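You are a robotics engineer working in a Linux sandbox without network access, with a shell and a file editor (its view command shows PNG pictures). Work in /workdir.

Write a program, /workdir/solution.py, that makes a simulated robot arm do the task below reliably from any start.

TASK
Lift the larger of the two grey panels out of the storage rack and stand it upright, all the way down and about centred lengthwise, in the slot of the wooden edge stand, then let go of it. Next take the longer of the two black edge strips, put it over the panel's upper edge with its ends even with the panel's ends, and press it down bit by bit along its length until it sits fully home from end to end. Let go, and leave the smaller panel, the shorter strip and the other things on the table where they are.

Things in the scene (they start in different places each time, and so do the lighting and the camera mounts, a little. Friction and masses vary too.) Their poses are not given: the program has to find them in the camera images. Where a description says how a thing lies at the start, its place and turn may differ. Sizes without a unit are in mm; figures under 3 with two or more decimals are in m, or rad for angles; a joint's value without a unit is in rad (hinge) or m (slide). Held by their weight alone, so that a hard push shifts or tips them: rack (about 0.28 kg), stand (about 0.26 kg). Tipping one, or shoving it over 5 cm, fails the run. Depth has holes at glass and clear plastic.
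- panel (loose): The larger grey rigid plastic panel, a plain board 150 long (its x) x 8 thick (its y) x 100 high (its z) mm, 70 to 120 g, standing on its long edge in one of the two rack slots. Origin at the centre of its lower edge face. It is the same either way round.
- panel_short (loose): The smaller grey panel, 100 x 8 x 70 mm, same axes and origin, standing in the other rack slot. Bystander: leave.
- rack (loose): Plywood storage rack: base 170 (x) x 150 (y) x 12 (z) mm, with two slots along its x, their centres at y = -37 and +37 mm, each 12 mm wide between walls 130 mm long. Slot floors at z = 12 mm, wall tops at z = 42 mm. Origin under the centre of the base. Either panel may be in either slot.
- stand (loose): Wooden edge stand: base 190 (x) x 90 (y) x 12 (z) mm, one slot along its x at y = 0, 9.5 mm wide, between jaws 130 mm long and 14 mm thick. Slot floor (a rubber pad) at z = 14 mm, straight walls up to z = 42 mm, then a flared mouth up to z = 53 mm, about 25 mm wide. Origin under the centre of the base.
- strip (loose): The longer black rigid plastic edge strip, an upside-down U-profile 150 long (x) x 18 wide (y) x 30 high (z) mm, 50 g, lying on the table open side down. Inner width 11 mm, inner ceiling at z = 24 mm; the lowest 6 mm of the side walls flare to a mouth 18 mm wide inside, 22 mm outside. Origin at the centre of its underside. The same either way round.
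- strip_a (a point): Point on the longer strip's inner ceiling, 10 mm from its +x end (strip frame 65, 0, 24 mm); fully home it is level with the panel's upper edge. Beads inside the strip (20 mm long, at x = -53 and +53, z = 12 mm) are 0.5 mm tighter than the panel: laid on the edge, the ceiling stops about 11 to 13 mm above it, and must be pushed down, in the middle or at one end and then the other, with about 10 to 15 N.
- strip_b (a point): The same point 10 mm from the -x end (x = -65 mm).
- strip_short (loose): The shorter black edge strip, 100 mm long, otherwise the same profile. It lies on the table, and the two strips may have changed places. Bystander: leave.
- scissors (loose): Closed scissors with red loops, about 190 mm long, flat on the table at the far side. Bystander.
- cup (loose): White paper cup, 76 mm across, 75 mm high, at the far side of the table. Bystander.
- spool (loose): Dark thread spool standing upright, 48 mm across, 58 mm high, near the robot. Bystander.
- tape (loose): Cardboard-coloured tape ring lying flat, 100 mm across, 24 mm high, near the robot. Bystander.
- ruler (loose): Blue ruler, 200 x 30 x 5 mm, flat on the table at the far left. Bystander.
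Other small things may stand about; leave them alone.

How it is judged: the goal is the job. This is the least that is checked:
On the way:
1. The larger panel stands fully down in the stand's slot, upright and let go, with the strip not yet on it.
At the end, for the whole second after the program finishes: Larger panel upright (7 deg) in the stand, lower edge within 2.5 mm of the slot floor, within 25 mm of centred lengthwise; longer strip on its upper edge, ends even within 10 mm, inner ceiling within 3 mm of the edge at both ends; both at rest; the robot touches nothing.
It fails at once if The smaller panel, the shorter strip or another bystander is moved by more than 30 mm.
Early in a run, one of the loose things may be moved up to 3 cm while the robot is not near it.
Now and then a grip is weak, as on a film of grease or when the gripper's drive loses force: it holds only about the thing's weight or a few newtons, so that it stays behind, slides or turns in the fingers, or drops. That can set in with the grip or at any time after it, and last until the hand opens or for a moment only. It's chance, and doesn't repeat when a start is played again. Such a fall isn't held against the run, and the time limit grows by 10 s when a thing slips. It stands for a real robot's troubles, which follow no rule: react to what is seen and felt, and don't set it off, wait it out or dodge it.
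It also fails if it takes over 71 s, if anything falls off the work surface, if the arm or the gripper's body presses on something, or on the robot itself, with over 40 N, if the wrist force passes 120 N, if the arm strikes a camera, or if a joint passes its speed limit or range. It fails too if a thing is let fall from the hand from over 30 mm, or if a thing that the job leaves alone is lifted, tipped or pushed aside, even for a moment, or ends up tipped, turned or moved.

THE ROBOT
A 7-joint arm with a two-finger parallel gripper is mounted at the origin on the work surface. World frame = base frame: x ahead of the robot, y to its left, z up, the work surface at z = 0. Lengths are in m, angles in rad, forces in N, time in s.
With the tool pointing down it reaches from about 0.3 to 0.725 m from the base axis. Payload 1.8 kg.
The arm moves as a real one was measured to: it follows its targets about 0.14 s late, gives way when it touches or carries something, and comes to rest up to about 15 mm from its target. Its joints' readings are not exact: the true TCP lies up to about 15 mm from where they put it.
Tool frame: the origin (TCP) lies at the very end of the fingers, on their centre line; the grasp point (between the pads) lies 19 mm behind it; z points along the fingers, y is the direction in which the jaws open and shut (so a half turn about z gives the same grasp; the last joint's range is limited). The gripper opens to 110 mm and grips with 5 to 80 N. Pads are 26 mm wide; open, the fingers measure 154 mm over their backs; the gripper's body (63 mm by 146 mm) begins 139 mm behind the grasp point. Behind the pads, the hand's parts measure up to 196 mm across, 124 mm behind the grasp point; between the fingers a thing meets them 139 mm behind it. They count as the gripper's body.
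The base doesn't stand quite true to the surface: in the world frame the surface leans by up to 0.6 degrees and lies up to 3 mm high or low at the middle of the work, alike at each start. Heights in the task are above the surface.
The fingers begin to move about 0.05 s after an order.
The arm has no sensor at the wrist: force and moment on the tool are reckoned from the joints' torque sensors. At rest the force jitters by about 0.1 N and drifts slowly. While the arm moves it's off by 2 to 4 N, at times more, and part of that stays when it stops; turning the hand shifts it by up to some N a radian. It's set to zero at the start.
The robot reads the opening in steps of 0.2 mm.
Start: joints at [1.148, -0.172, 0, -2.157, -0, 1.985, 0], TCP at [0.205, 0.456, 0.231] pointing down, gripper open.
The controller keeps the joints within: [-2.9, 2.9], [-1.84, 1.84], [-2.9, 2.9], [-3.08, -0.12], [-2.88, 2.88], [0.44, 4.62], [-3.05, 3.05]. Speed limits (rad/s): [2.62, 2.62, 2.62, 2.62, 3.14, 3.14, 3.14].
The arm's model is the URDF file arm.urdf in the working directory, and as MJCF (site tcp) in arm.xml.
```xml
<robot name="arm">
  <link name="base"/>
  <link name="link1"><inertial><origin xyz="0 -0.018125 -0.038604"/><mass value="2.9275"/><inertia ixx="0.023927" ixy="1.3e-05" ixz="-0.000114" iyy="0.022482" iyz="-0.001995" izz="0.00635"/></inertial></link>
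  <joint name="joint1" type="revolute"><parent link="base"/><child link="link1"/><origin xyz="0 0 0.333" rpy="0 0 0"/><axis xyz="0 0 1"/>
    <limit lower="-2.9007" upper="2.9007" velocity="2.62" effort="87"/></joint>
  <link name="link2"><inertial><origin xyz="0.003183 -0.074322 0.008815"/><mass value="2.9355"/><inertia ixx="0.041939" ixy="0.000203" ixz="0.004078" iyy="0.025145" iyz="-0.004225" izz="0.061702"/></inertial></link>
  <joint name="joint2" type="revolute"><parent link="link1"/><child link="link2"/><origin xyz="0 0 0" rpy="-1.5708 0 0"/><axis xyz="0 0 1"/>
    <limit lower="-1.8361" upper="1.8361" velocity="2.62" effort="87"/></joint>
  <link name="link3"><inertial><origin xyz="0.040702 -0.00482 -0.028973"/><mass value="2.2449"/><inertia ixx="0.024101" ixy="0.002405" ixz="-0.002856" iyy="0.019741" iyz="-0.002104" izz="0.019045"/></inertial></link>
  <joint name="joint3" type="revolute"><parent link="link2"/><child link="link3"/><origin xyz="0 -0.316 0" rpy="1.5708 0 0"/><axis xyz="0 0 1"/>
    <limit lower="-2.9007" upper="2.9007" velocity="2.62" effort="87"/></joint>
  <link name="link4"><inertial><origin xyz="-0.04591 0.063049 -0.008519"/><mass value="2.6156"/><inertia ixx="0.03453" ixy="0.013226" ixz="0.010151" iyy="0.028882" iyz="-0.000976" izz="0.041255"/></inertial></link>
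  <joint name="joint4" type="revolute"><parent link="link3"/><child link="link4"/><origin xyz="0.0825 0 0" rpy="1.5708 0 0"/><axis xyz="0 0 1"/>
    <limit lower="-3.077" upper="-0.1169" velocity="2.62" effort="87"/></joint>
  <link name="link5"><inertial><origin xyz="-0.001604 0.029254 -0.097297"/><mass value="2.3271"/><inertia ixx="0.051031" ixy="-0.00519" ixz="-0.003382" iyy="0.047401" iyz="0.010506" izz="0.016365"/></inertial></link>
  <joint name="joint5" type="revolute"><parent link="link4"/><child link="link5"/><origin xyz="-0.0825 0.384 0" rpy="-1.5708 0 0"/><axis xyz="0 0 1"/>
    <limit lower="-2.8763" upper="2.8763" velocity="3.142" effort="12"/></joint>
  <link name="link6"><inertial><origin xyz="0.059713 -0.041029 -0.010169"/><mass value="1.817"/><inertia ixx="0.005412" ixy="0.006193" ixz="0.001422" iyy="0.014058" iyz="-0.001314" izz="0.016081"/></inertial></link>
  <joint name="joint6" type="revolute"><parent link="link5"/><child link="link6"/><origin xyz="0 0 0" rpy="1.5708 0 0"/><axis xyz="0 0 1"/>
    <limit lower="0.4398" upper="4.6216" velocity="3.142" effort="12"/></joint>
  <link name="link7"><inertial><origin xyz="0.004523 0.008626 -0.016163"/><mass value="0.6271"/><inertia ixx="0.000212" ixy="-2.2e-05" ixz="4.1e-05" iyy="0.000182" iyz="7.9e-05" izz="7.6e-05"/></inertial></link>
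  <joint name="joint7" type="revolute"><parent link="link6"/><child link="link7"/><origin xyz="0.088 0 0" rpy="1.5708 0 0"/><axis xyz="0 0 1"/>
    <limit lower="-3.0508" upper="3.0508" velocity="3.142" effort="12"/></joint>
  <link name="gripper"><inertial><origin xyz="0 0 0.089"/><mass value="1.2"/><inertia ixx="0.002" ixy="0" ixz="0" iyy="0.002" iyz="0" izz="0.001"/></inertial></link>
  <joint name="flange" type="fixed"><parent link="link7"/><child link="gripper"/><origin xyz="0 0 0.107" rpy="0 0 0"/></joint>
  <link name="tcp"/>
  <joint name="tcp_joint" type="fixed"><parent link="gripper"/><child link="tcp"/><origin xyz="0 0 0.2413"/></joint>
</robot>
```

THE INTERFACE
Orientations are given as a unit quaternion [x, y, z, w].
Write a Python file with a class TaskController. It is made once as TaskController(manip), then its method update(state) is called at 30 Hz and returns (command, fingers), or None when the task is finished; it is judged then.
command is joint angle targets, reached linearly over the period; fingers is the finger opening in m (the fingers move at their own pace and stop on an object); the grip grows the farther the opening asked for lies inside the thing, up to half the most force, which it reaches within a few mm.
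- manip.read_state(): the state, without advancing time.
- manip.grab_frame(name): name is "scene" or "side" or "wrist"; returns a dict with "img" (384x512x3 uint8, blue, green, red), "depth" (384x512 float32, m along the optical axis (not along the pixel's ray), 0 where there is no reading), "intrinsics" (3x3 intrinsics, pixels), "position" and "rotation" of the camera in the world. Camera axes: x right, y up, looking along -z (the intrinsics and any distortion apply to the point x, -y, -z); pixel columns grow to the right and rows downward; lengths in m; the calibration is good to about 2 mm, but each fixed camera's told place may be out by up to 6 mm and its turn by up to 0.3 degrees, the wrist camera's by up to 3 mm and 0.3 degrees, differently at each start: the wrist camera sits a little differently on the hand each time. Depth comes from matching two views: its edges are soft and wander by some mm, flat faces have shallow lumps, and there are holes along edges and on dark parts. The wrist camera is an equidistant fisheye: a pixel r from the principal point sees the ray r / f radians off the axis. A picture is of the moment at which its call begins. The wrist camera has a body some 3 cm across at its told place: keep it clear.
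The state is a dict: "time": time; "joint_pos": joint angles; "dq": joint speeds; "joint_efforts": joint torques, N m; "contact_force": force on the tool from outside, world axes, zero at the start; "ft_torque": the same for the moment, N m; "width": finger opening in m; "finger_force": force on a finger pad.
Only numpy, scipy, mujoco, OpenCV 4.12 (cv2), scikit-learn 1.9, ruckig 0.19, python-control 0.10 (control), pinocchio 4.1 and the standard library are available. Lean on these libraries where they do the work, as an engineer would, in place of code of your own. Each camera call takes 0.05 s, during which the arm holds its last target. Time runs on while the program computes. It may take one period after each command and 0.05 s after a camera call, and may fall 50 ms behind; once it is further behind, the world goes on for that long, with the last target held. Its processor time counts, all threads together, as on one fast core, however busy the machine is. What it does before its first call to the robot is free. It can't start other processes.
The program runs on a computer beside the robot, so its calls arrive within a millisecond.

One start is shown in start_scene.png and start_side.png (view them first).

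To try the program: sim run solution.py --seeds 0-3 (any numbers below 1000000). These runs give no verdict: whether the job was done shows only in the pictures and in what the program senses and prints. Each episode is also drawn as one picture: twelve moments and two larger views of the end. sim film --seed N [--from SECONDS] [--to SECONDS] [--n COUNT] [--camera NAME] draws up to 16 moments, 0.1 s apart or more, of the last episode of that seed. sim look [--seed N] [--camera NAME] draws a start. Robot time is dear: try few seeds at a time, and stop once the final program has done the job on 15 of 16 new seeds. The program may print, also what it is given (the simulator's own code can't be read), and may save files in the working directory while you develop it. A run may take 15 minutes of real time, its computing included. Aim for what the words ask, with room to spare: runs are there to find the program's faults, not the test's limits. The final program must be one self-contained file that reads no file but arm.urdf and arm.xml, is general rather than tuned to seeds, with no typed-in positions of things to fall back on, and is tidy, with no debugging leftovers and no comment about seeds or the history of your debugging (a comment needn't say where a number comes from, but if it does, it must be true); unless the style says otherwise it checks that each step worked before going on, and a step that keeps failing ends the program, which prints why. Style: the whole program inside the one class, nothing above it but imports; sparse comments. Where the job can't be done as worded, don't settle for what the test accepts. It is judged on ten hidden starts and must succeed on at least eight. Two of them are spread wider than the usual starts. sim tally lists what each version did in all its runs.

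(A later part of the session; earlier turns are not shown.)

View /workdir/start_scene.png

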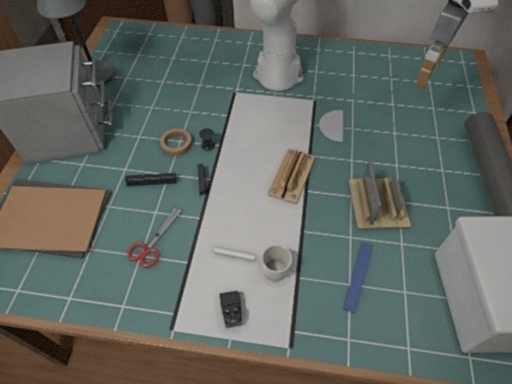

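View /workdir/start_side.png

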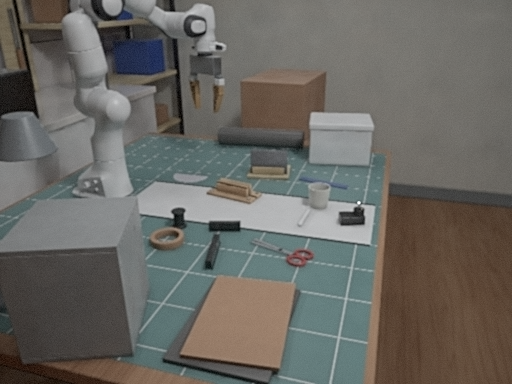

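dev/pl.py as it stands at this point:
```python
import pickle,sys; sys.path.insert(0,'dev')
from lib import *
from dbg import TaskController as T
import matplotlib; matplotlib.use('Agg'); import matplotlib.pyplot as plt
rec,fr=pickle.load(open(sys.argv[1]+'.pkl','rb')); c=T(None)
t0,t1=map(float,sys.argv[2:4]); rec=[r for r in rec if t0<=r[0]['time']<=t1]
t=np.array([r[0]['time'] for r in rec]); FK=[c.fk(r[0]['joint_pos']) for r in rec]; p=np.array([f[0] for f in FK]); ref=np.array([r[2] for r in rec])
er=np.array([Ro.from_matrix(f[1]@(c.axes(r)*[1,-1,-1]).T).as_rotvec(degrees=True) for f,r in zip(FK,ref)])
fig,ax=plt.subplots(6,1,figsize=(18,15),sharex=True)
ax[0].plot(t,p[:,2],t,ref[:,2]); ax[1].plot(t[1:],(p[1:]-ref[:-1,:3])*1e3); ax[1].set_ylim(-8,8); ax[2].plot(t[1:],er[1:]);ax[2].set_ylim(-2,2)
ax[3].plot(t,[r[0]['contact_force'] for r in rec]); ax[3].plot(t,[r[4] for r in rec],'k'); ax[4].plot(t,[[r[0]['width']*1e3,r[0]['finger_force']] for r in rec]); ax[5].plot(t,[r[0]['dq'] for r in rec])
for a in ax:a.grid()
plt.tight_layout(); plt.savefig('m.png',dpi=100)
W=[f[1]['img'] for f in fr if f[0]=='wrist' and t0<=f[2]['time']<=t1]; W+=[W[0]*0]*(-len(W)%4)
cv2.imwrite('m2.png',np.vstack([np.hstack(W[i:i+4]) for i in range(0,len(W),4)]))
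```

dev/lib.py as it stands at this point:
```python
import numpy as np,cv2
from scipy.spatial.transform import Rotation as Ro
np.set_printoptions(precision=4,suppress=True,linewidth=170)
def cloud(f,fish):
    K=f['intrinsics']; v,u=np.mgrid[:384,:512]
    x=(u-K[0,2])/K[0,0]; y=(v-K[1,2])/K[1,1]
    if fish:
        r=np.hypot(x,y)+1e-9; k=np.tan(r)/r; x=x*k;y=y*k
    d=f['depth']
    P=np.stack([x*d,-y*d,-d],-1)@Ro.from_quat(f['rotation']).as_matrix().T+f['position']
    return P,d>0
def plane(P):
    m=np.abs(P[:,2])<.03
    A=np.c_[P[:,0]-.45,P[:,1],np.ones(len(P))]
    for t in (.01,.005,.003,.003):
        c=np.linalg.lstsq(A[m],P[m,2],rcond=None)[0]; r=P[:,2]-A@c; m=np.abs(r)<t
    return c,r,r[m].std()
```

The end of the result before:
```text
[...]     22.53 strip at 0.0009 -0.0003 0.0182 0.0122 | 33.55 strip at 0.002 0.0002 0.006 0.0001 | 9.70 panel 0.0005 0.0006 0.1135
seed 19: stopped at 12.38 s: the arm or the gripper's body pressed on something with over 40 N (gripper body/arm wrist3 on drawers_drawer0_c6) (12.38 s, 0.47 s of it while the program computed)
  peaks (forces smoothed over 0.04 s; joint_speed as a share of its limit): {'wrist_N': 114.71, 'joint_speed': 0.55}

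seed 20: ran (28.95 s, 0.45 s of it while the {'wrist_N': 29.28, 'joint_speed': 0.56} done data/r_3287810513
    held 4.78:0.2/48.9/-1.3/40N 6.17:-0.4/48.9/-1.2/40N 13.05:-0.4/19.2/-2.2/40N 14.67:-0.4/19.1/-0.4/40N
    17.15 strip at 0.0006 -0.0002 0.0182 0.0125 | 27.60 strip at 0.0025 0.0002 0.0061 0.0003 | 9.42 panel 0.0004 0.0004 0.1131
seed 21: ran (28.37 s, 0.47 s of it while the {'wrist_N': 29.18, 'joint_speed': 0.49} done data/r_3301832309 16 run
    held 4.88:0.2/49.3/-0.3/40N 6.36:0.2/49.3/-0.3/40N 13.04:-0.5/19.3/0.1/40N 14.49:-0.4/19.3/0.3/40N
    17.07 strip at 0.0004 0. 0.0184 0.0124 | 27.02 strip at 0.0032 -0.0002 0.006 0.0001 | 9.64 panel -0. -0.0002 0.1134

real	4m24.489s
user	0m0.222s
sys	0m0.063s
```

```bash
cd /workdir; tail -n +18 data/r_3159396575.txt | head -16; echo; head -22 data/r_3238821549.txt; echo; grep stand data/r_3155176869.txt data/r_3217560036.txt; tail -8 data/r_3292975138.txt; ls pics | tail -30; python dev/pl.py data/r_3238821549 4 12; mv m2.png m3.png; python dev/pl.py data/r_3159396575 16 30
```

View /workdir/m.png

View /workdir/m2.png

View /workdir/m3.png

```text
13.28   held x=0.2 y=0.3 top=19.6 slope=-3.8 yaw=2.4 length=56.0 width=15.8 0.0157 40.
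14.63   held x=0.2 y=0.4 top=19.6 slope=-2.5 yaw=4.0 length=56.0 width=15.6 0.0157 40.
16.02 press 4.5 7.399 2.921 9. [ 0.0001 -0.0001  0.006 ] [-1.2785 -1.04    7.1943]
16.12 laid [ 0.0002 -0.0001  0.012 ]
17.22   bar x=2.5 y=-0.7 top=131.1 slope=-0.6 yaw=1.0 length=148.0 width=15.1
17.22 strip at 0.0006 -0. 0.0183 0.0123
18.87 press 22. 28.226 16.0722 25. [ 0.0002 -0.0013  0.0059] [-1.8927 -5.7263 28.7916]
21.60 press 22. 5.0525 4.4744 46. [-0.      0.0001  0.0003] [-0.738  -0.1976  4.6   ]
24.43 press 22. 6.1384 3.8933 46. [0.0002 0.0009 0.0012] [-1.5586 -1.2167  6.1888]
27.27 press 22. 3.1941 1.9282 46. [0.0003 0.0002 0.0013] [ 0.1706 -2.048   5.1554]
28.53   bar x=3.4 y=-22.1 top=130.0 slope=0.1 yaw=39.9 length=147.1 width=19.2
29.08   bar x=2.0 y=-1.7 top=130.1 slope=1.0 yaw=-4.7 length=146.6 width=19.2
29.08 strip at 0.0014 -0.0221 0.0172 0.0113
30.73 press 26. 33.0847 18.9915 25. [ 0.0005 -0.0016  0.0058] [-4.0479 -4.9235 33.3124]
32.83 press 26. 32.024 19.0848 28. [-0.0003 -0.0031  0.0182] [-4.0274 -8.4558 32.9329]
34.97 press 26. 33.2155 18.3333 28. [ 0.0001 -0.0026  0.0174] [-4.4537 -8.3274 33.5259]

0.00 hand [ 0.     -0.0002  0.    ]
0.00 rack 0.8846 0.5165 0.3266 0.2094
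0.00 stand 0.896 0.5038 0.0406 0.1047
0.00 strip 0.9448 0.5607 -0.2468 -0.8378
1.59   bar x=7.4 y=32.1 top=110.7 slope=-0.2 yaw=2.6 length=146.7 width=7.1
2.24   bar x=1.2 y=2.1 top=110.7 slope=-2.4 yaw=7.1 length=146.6 width=7.2
2.24 panel 0.0439 0.3163 0.128
4.12 grip 0.006 40.
4.59   held x=-0.4 y=0.3 top=48.9 slope=-4.3 yaw=-0.7 length=55.3 width=7.2 0.006 40.
6.04   held x=-0.4 y=0.4 top=48.9 slope=-1.0 yaw=1.9 length=55.3 width=7.3 0.006 40.0001
6.04   stand 0.7527 [ 0.    -0.092  0.   ] [ 0.0002 -0.0849  0.0147] 467. 0.0007 -0.0002
6.79   held x=-0.4 y=0.4 top=49.0 slope=-0.5 yaw=3.6 length=55.3 width=7.3 0.006 39.9999
6.79   stand 0.7009 [0.036 0.132 0.   ] [ 0.0245  0.1222 -0.0177] 210. 0.0007 -0.0004
7.64   held x=-0.4 y=0.3 top=48.9 slope=0.6 yaw=2.1 length=55.3 width=7.4 0.006 39.9999
7.64   stand 0.8752 [-0.0259 -0.1462  0.0698] [-0.0229 -0.1439  0.0102] 261. 0.0008 -0.0002
8.53   held x=-0.4 y=0.5 top=48.9 slope=0.4 yaw=1.6 length=55.3 width=7.3 0.006 39.9999
8.53   stand 0.7036 [0.0376 0.151  0.0698] [ 0.0466  0.1429 -0.0083] 202. 0.0009 -0.0001
10.74 press 7. 11.1807 5.0194 7. [0.0003 0.0002 0.034 ] [-5.8407  2.209  12.3051]
10.84 inserted [0.0004 0.0002 0.0261]
11.97   bar x=0.4 y=0.2 top=140.4 slope=-1.5 yaw=0.0 length=146.8 width=6.9
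11.97 panel 0.0005 -0.0003 0.1409
13.76 grip 0.006 39.9989

data/r_3155176869.txt:0.00 stand 0.9281 0.4907 0.1207 0.2094
data/r_3155176869.txt:5.75   stand 0.9077 [-0.076  0.144  0.   ] [-0.0822  0.1464  0.0021] 201. 0.0005 0.0001
data/r_3155176869.txt:6.67   stand 0.9303 [ 0.092 -0.148  0.   ] [ 0.0886 -0.1433  0.0195] 465. 0.0006 -0.0002
data/r_3155176869.txt:7.58   stand 0.9083 [-0.08   0.144  0.   ] [-0.0858  0.1446 -0.0156] 194. 0.0004 0.
data/r_3155176869.txt:8.50   stand 0.9323 [ 0.092 -0.148  0.   ] [ 0.088  -0.1432  0.0134] 468. 0.0007 -0.0002
data/r_3217560036.txt:0.00 stand 0.9106 0.5525 0.0789 -0.1047
data/r_3217560036.txt:5.93   stand 0.8411 [ 0.024 -0.084  0.   ] [ 0.0234 -0.0813 -0.0026] 277. 0.0006 -0.0003
data/r_3217560036.txt:6.68   stand 0.7367 [-0.022   0.1428  0.0698] [-0.032   0.1301 -0.0145] 127. 0.0006 -0.0003
data/r_3217560036.txt:7.53   stand 0.8723 [ 0.04  -0.144  0.   ] [ 0.0365 -0.1437 -0.0039] 317. 0.001 -0.0005
data/r_3217560036.txt:8.42   stand 0.6999 [ 0.004 -0.004  0.   ] [ 0.0002 -0.0045 -0.0018] 310. 0.0007 -0.0004
27.53   bar x=2.0 y=0.0 top=131.5 slope=-0.9 yaw=2.2 length=147.8 width=15.9
27.53 strip at -0.0004 0.0001 0.0185 0.0126
29.25 press 22. 24.2923 15.1931 27. [ 0.0003 -0.0007  0.0038] [ 2.0748 -3.7069 26.4259]
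31.62 press 22. 22.2908 16.7397 35. [-0.0013  0.0017  0.0075] [-0.3408  4.5354 23.8766]
34.25 press 22. 23.5799 16.4469 41. [0.0008 0.0022 0.004 ] [ 2.1777  6.4946 24.6502]
37.12 press 22. 17.3469 11.4852 47. [0.0003 0.001  0.0019] [ 0.4266  2.7963 18.7016]
38.38   bar x=4.8 y=-13.5 top=119.1 slope=-0.5 yaw=26.3 length=147.5 width=16.9
38.38 strip at 0.0024 -0.0134 0.0061 0.0002
film_18_1.png
film_19_1.png
film_1_4.png
film_23_2.png
film_23_3.png
film_23_4.png
film_23_5.png
film_39_10.png
film_39_11.png
film_39_12.png
film_39_13.png
film_39_14.png
film_39_15.png
film_39_16.png
film_39_17.png
film_39_18.png
film_39_19.png
film_39_20.png
film_39_21.png
film_39_6.png
film_39_7.png
film_39_8.png
film_39_9.png
look_1.png
look_2.png
look_3.png
look_4.png
look_5.png
look_6.png
```

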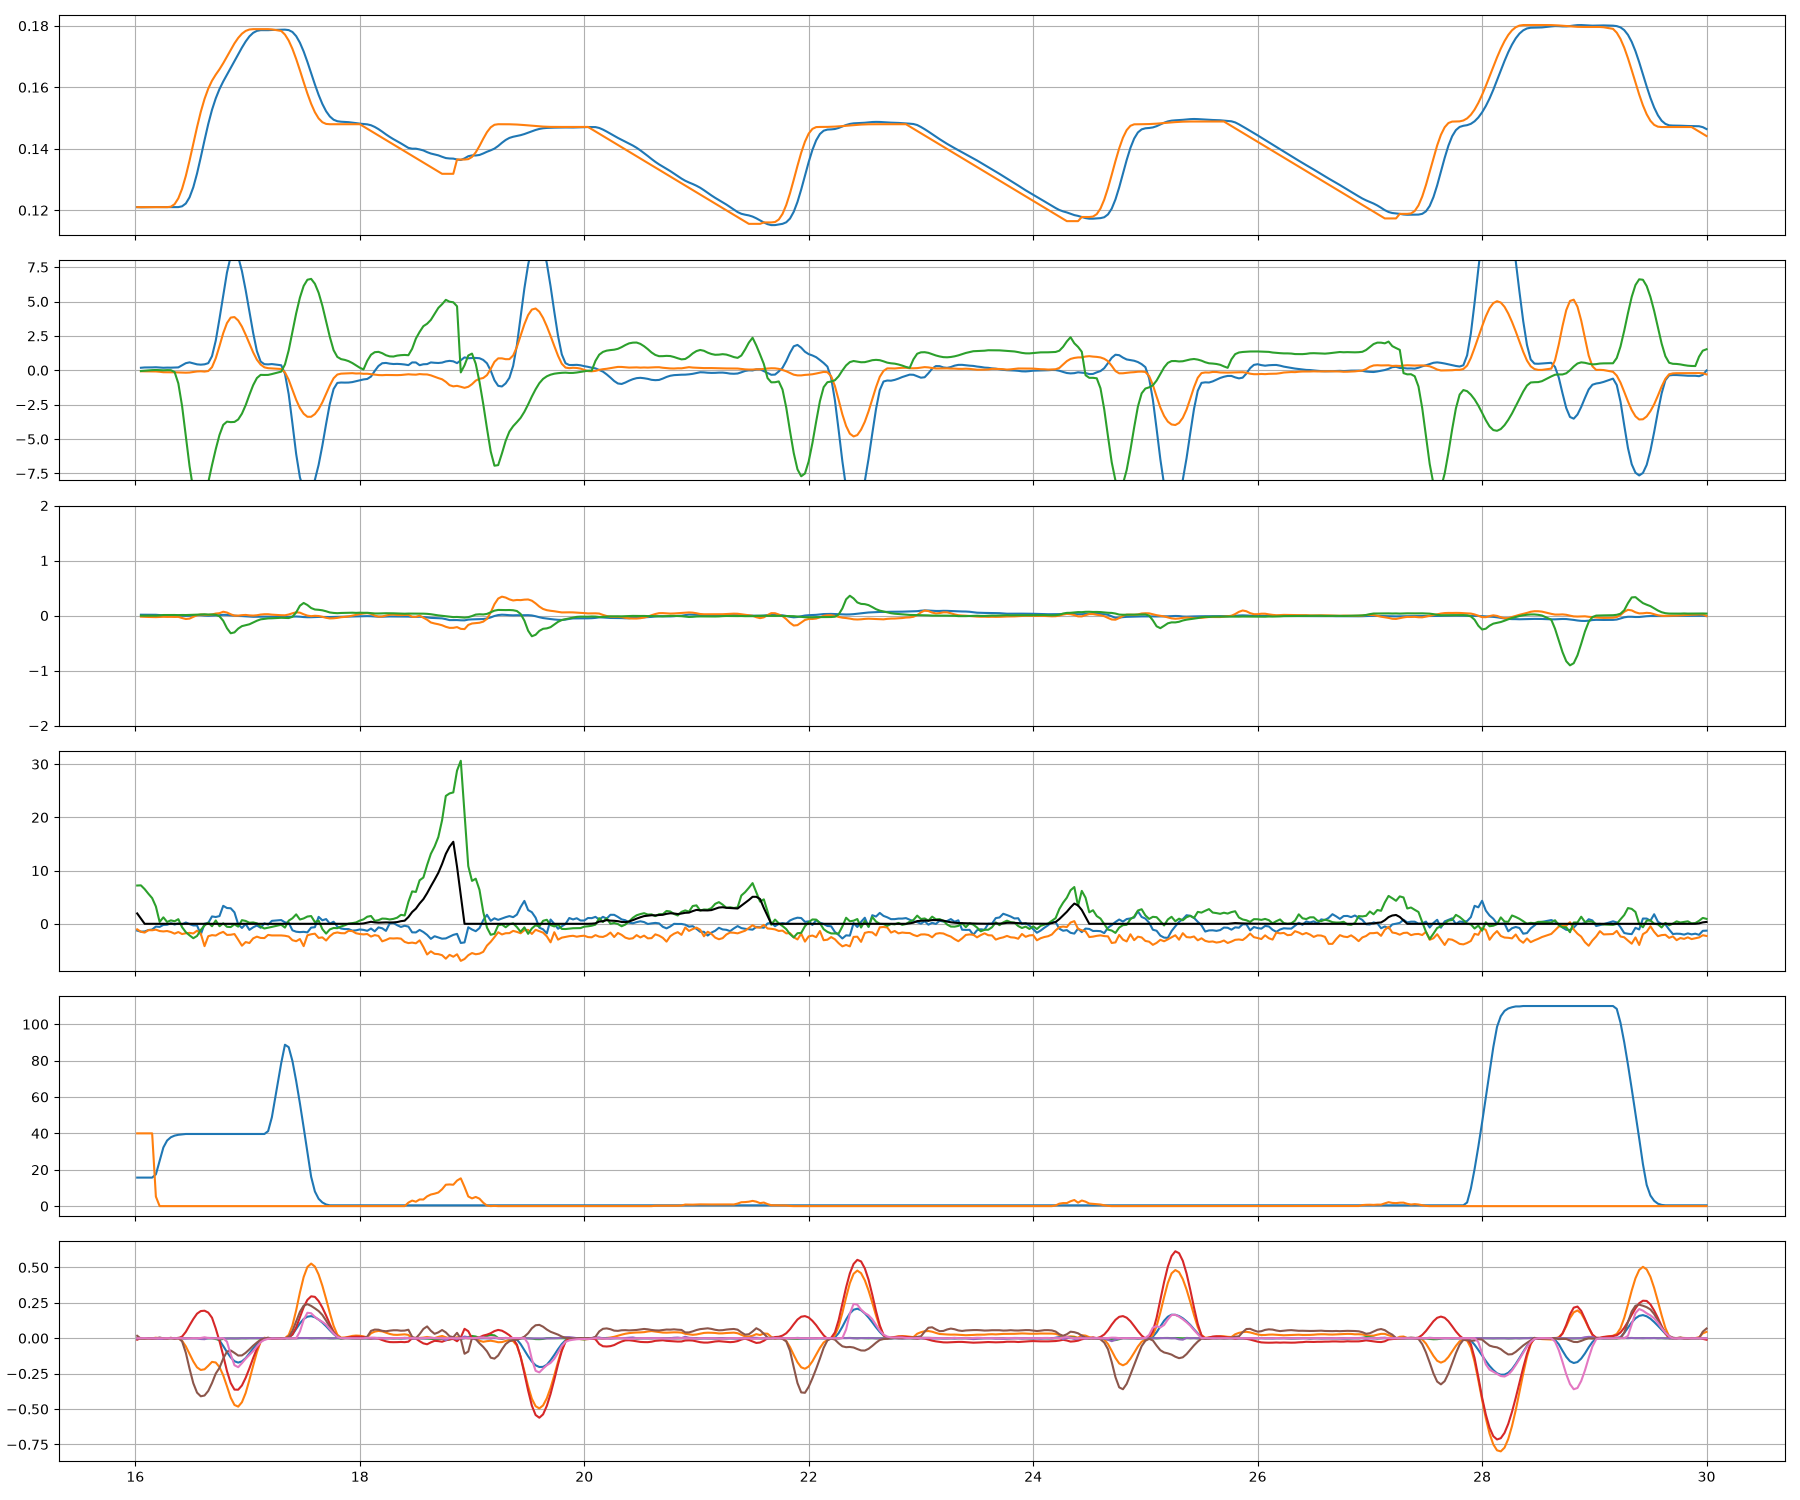

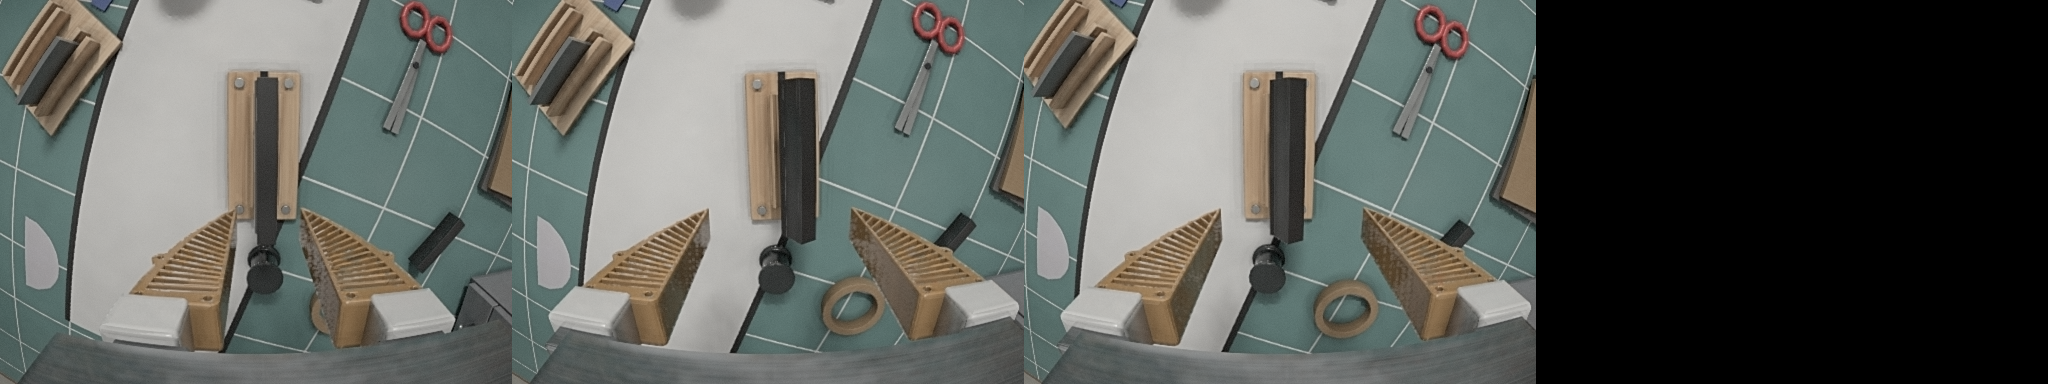

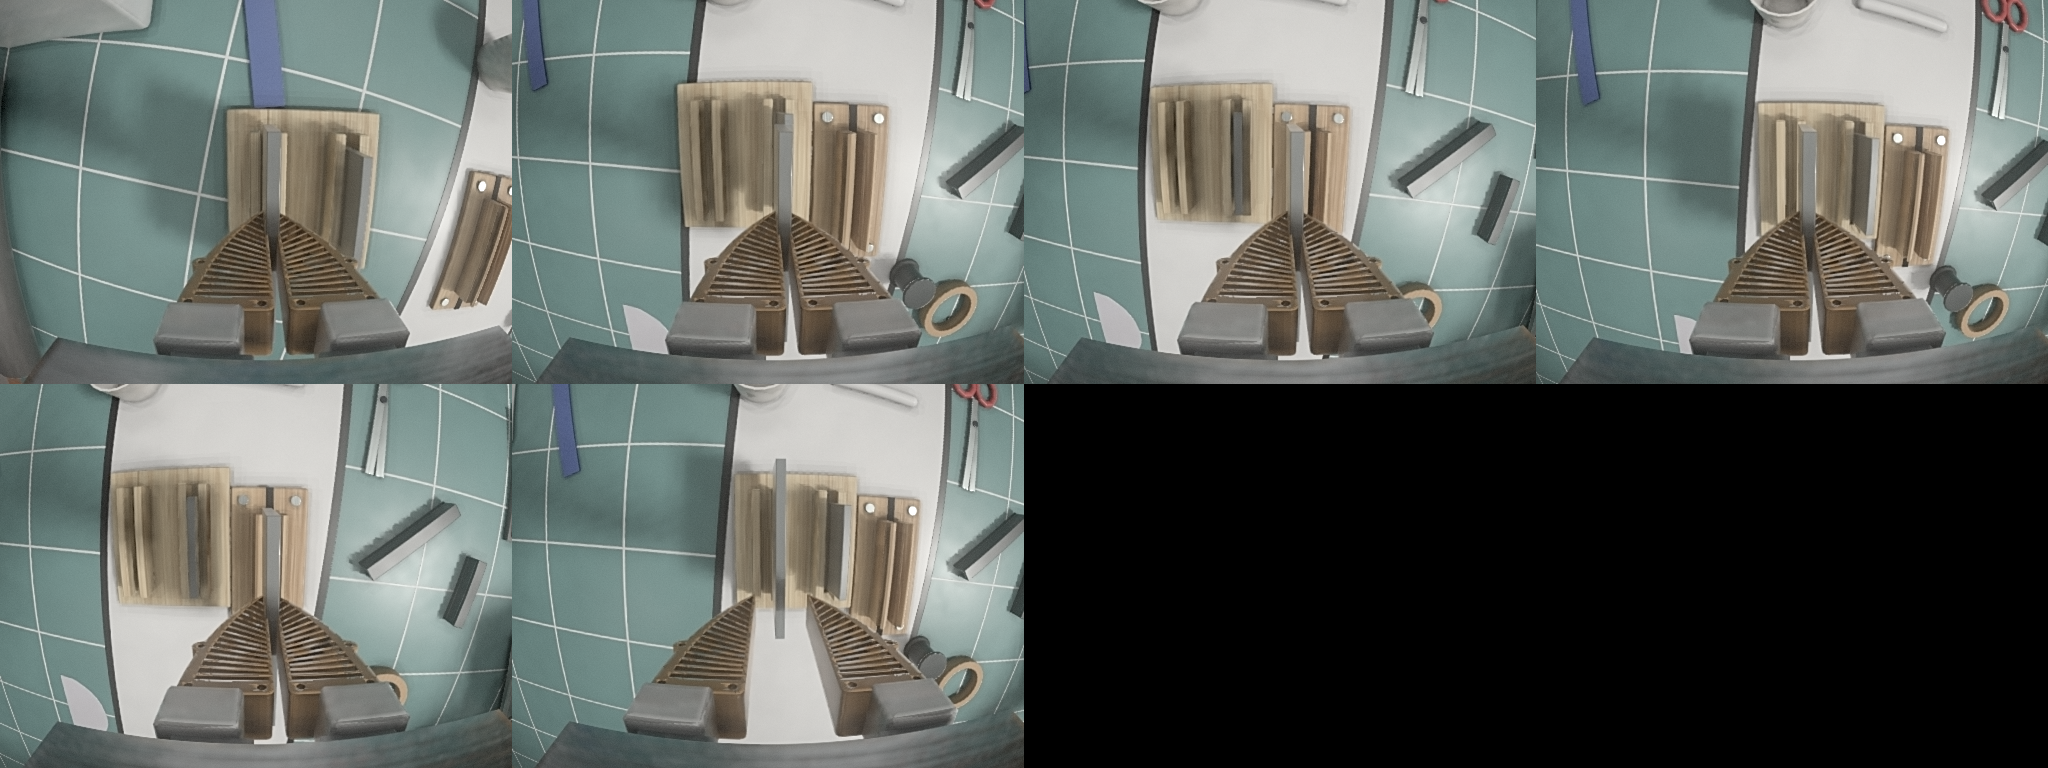

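View /workdir/pics/film_39_19.png

```bash
cd /workdir; cat > dev/v5.py <<'E'
import pickle,sys,glob
from lib import *
import matplotlib; matplotlib.use('Agg'); import matplotlib.pyplot as plt
fig,ax=plt.subplots(1,3,figsize=(21,11))
for a,fn,cam in zip(ax,sorted(glob.glob('data/g_*'))[:1]*2+sorted(glob.glob('data/g_*'))[5:6],['scene','side','scene']):
    f=pickle.load(open(fn,'rb'))[cam]; P,ok=cloud(f,0); P=P[ok]; P=P[(P[:,2]>-.02)&(P[:,0]>-.2)&(abs(P[:,1])<1)]; P=P[np.argsort(P[:,2])]
    s=a.scatter(P[:,0],P[:,1],c=P[:,2],s=3,cmap='turbo',vmin=0,vmax=.4); a.set_aspect(1); a.grid()
plt.colorbar(s); plt.tight_layout(); plt.savefig('m.png',dpi=90)
E
python dev/v5.py
```

View /workdir/m.png

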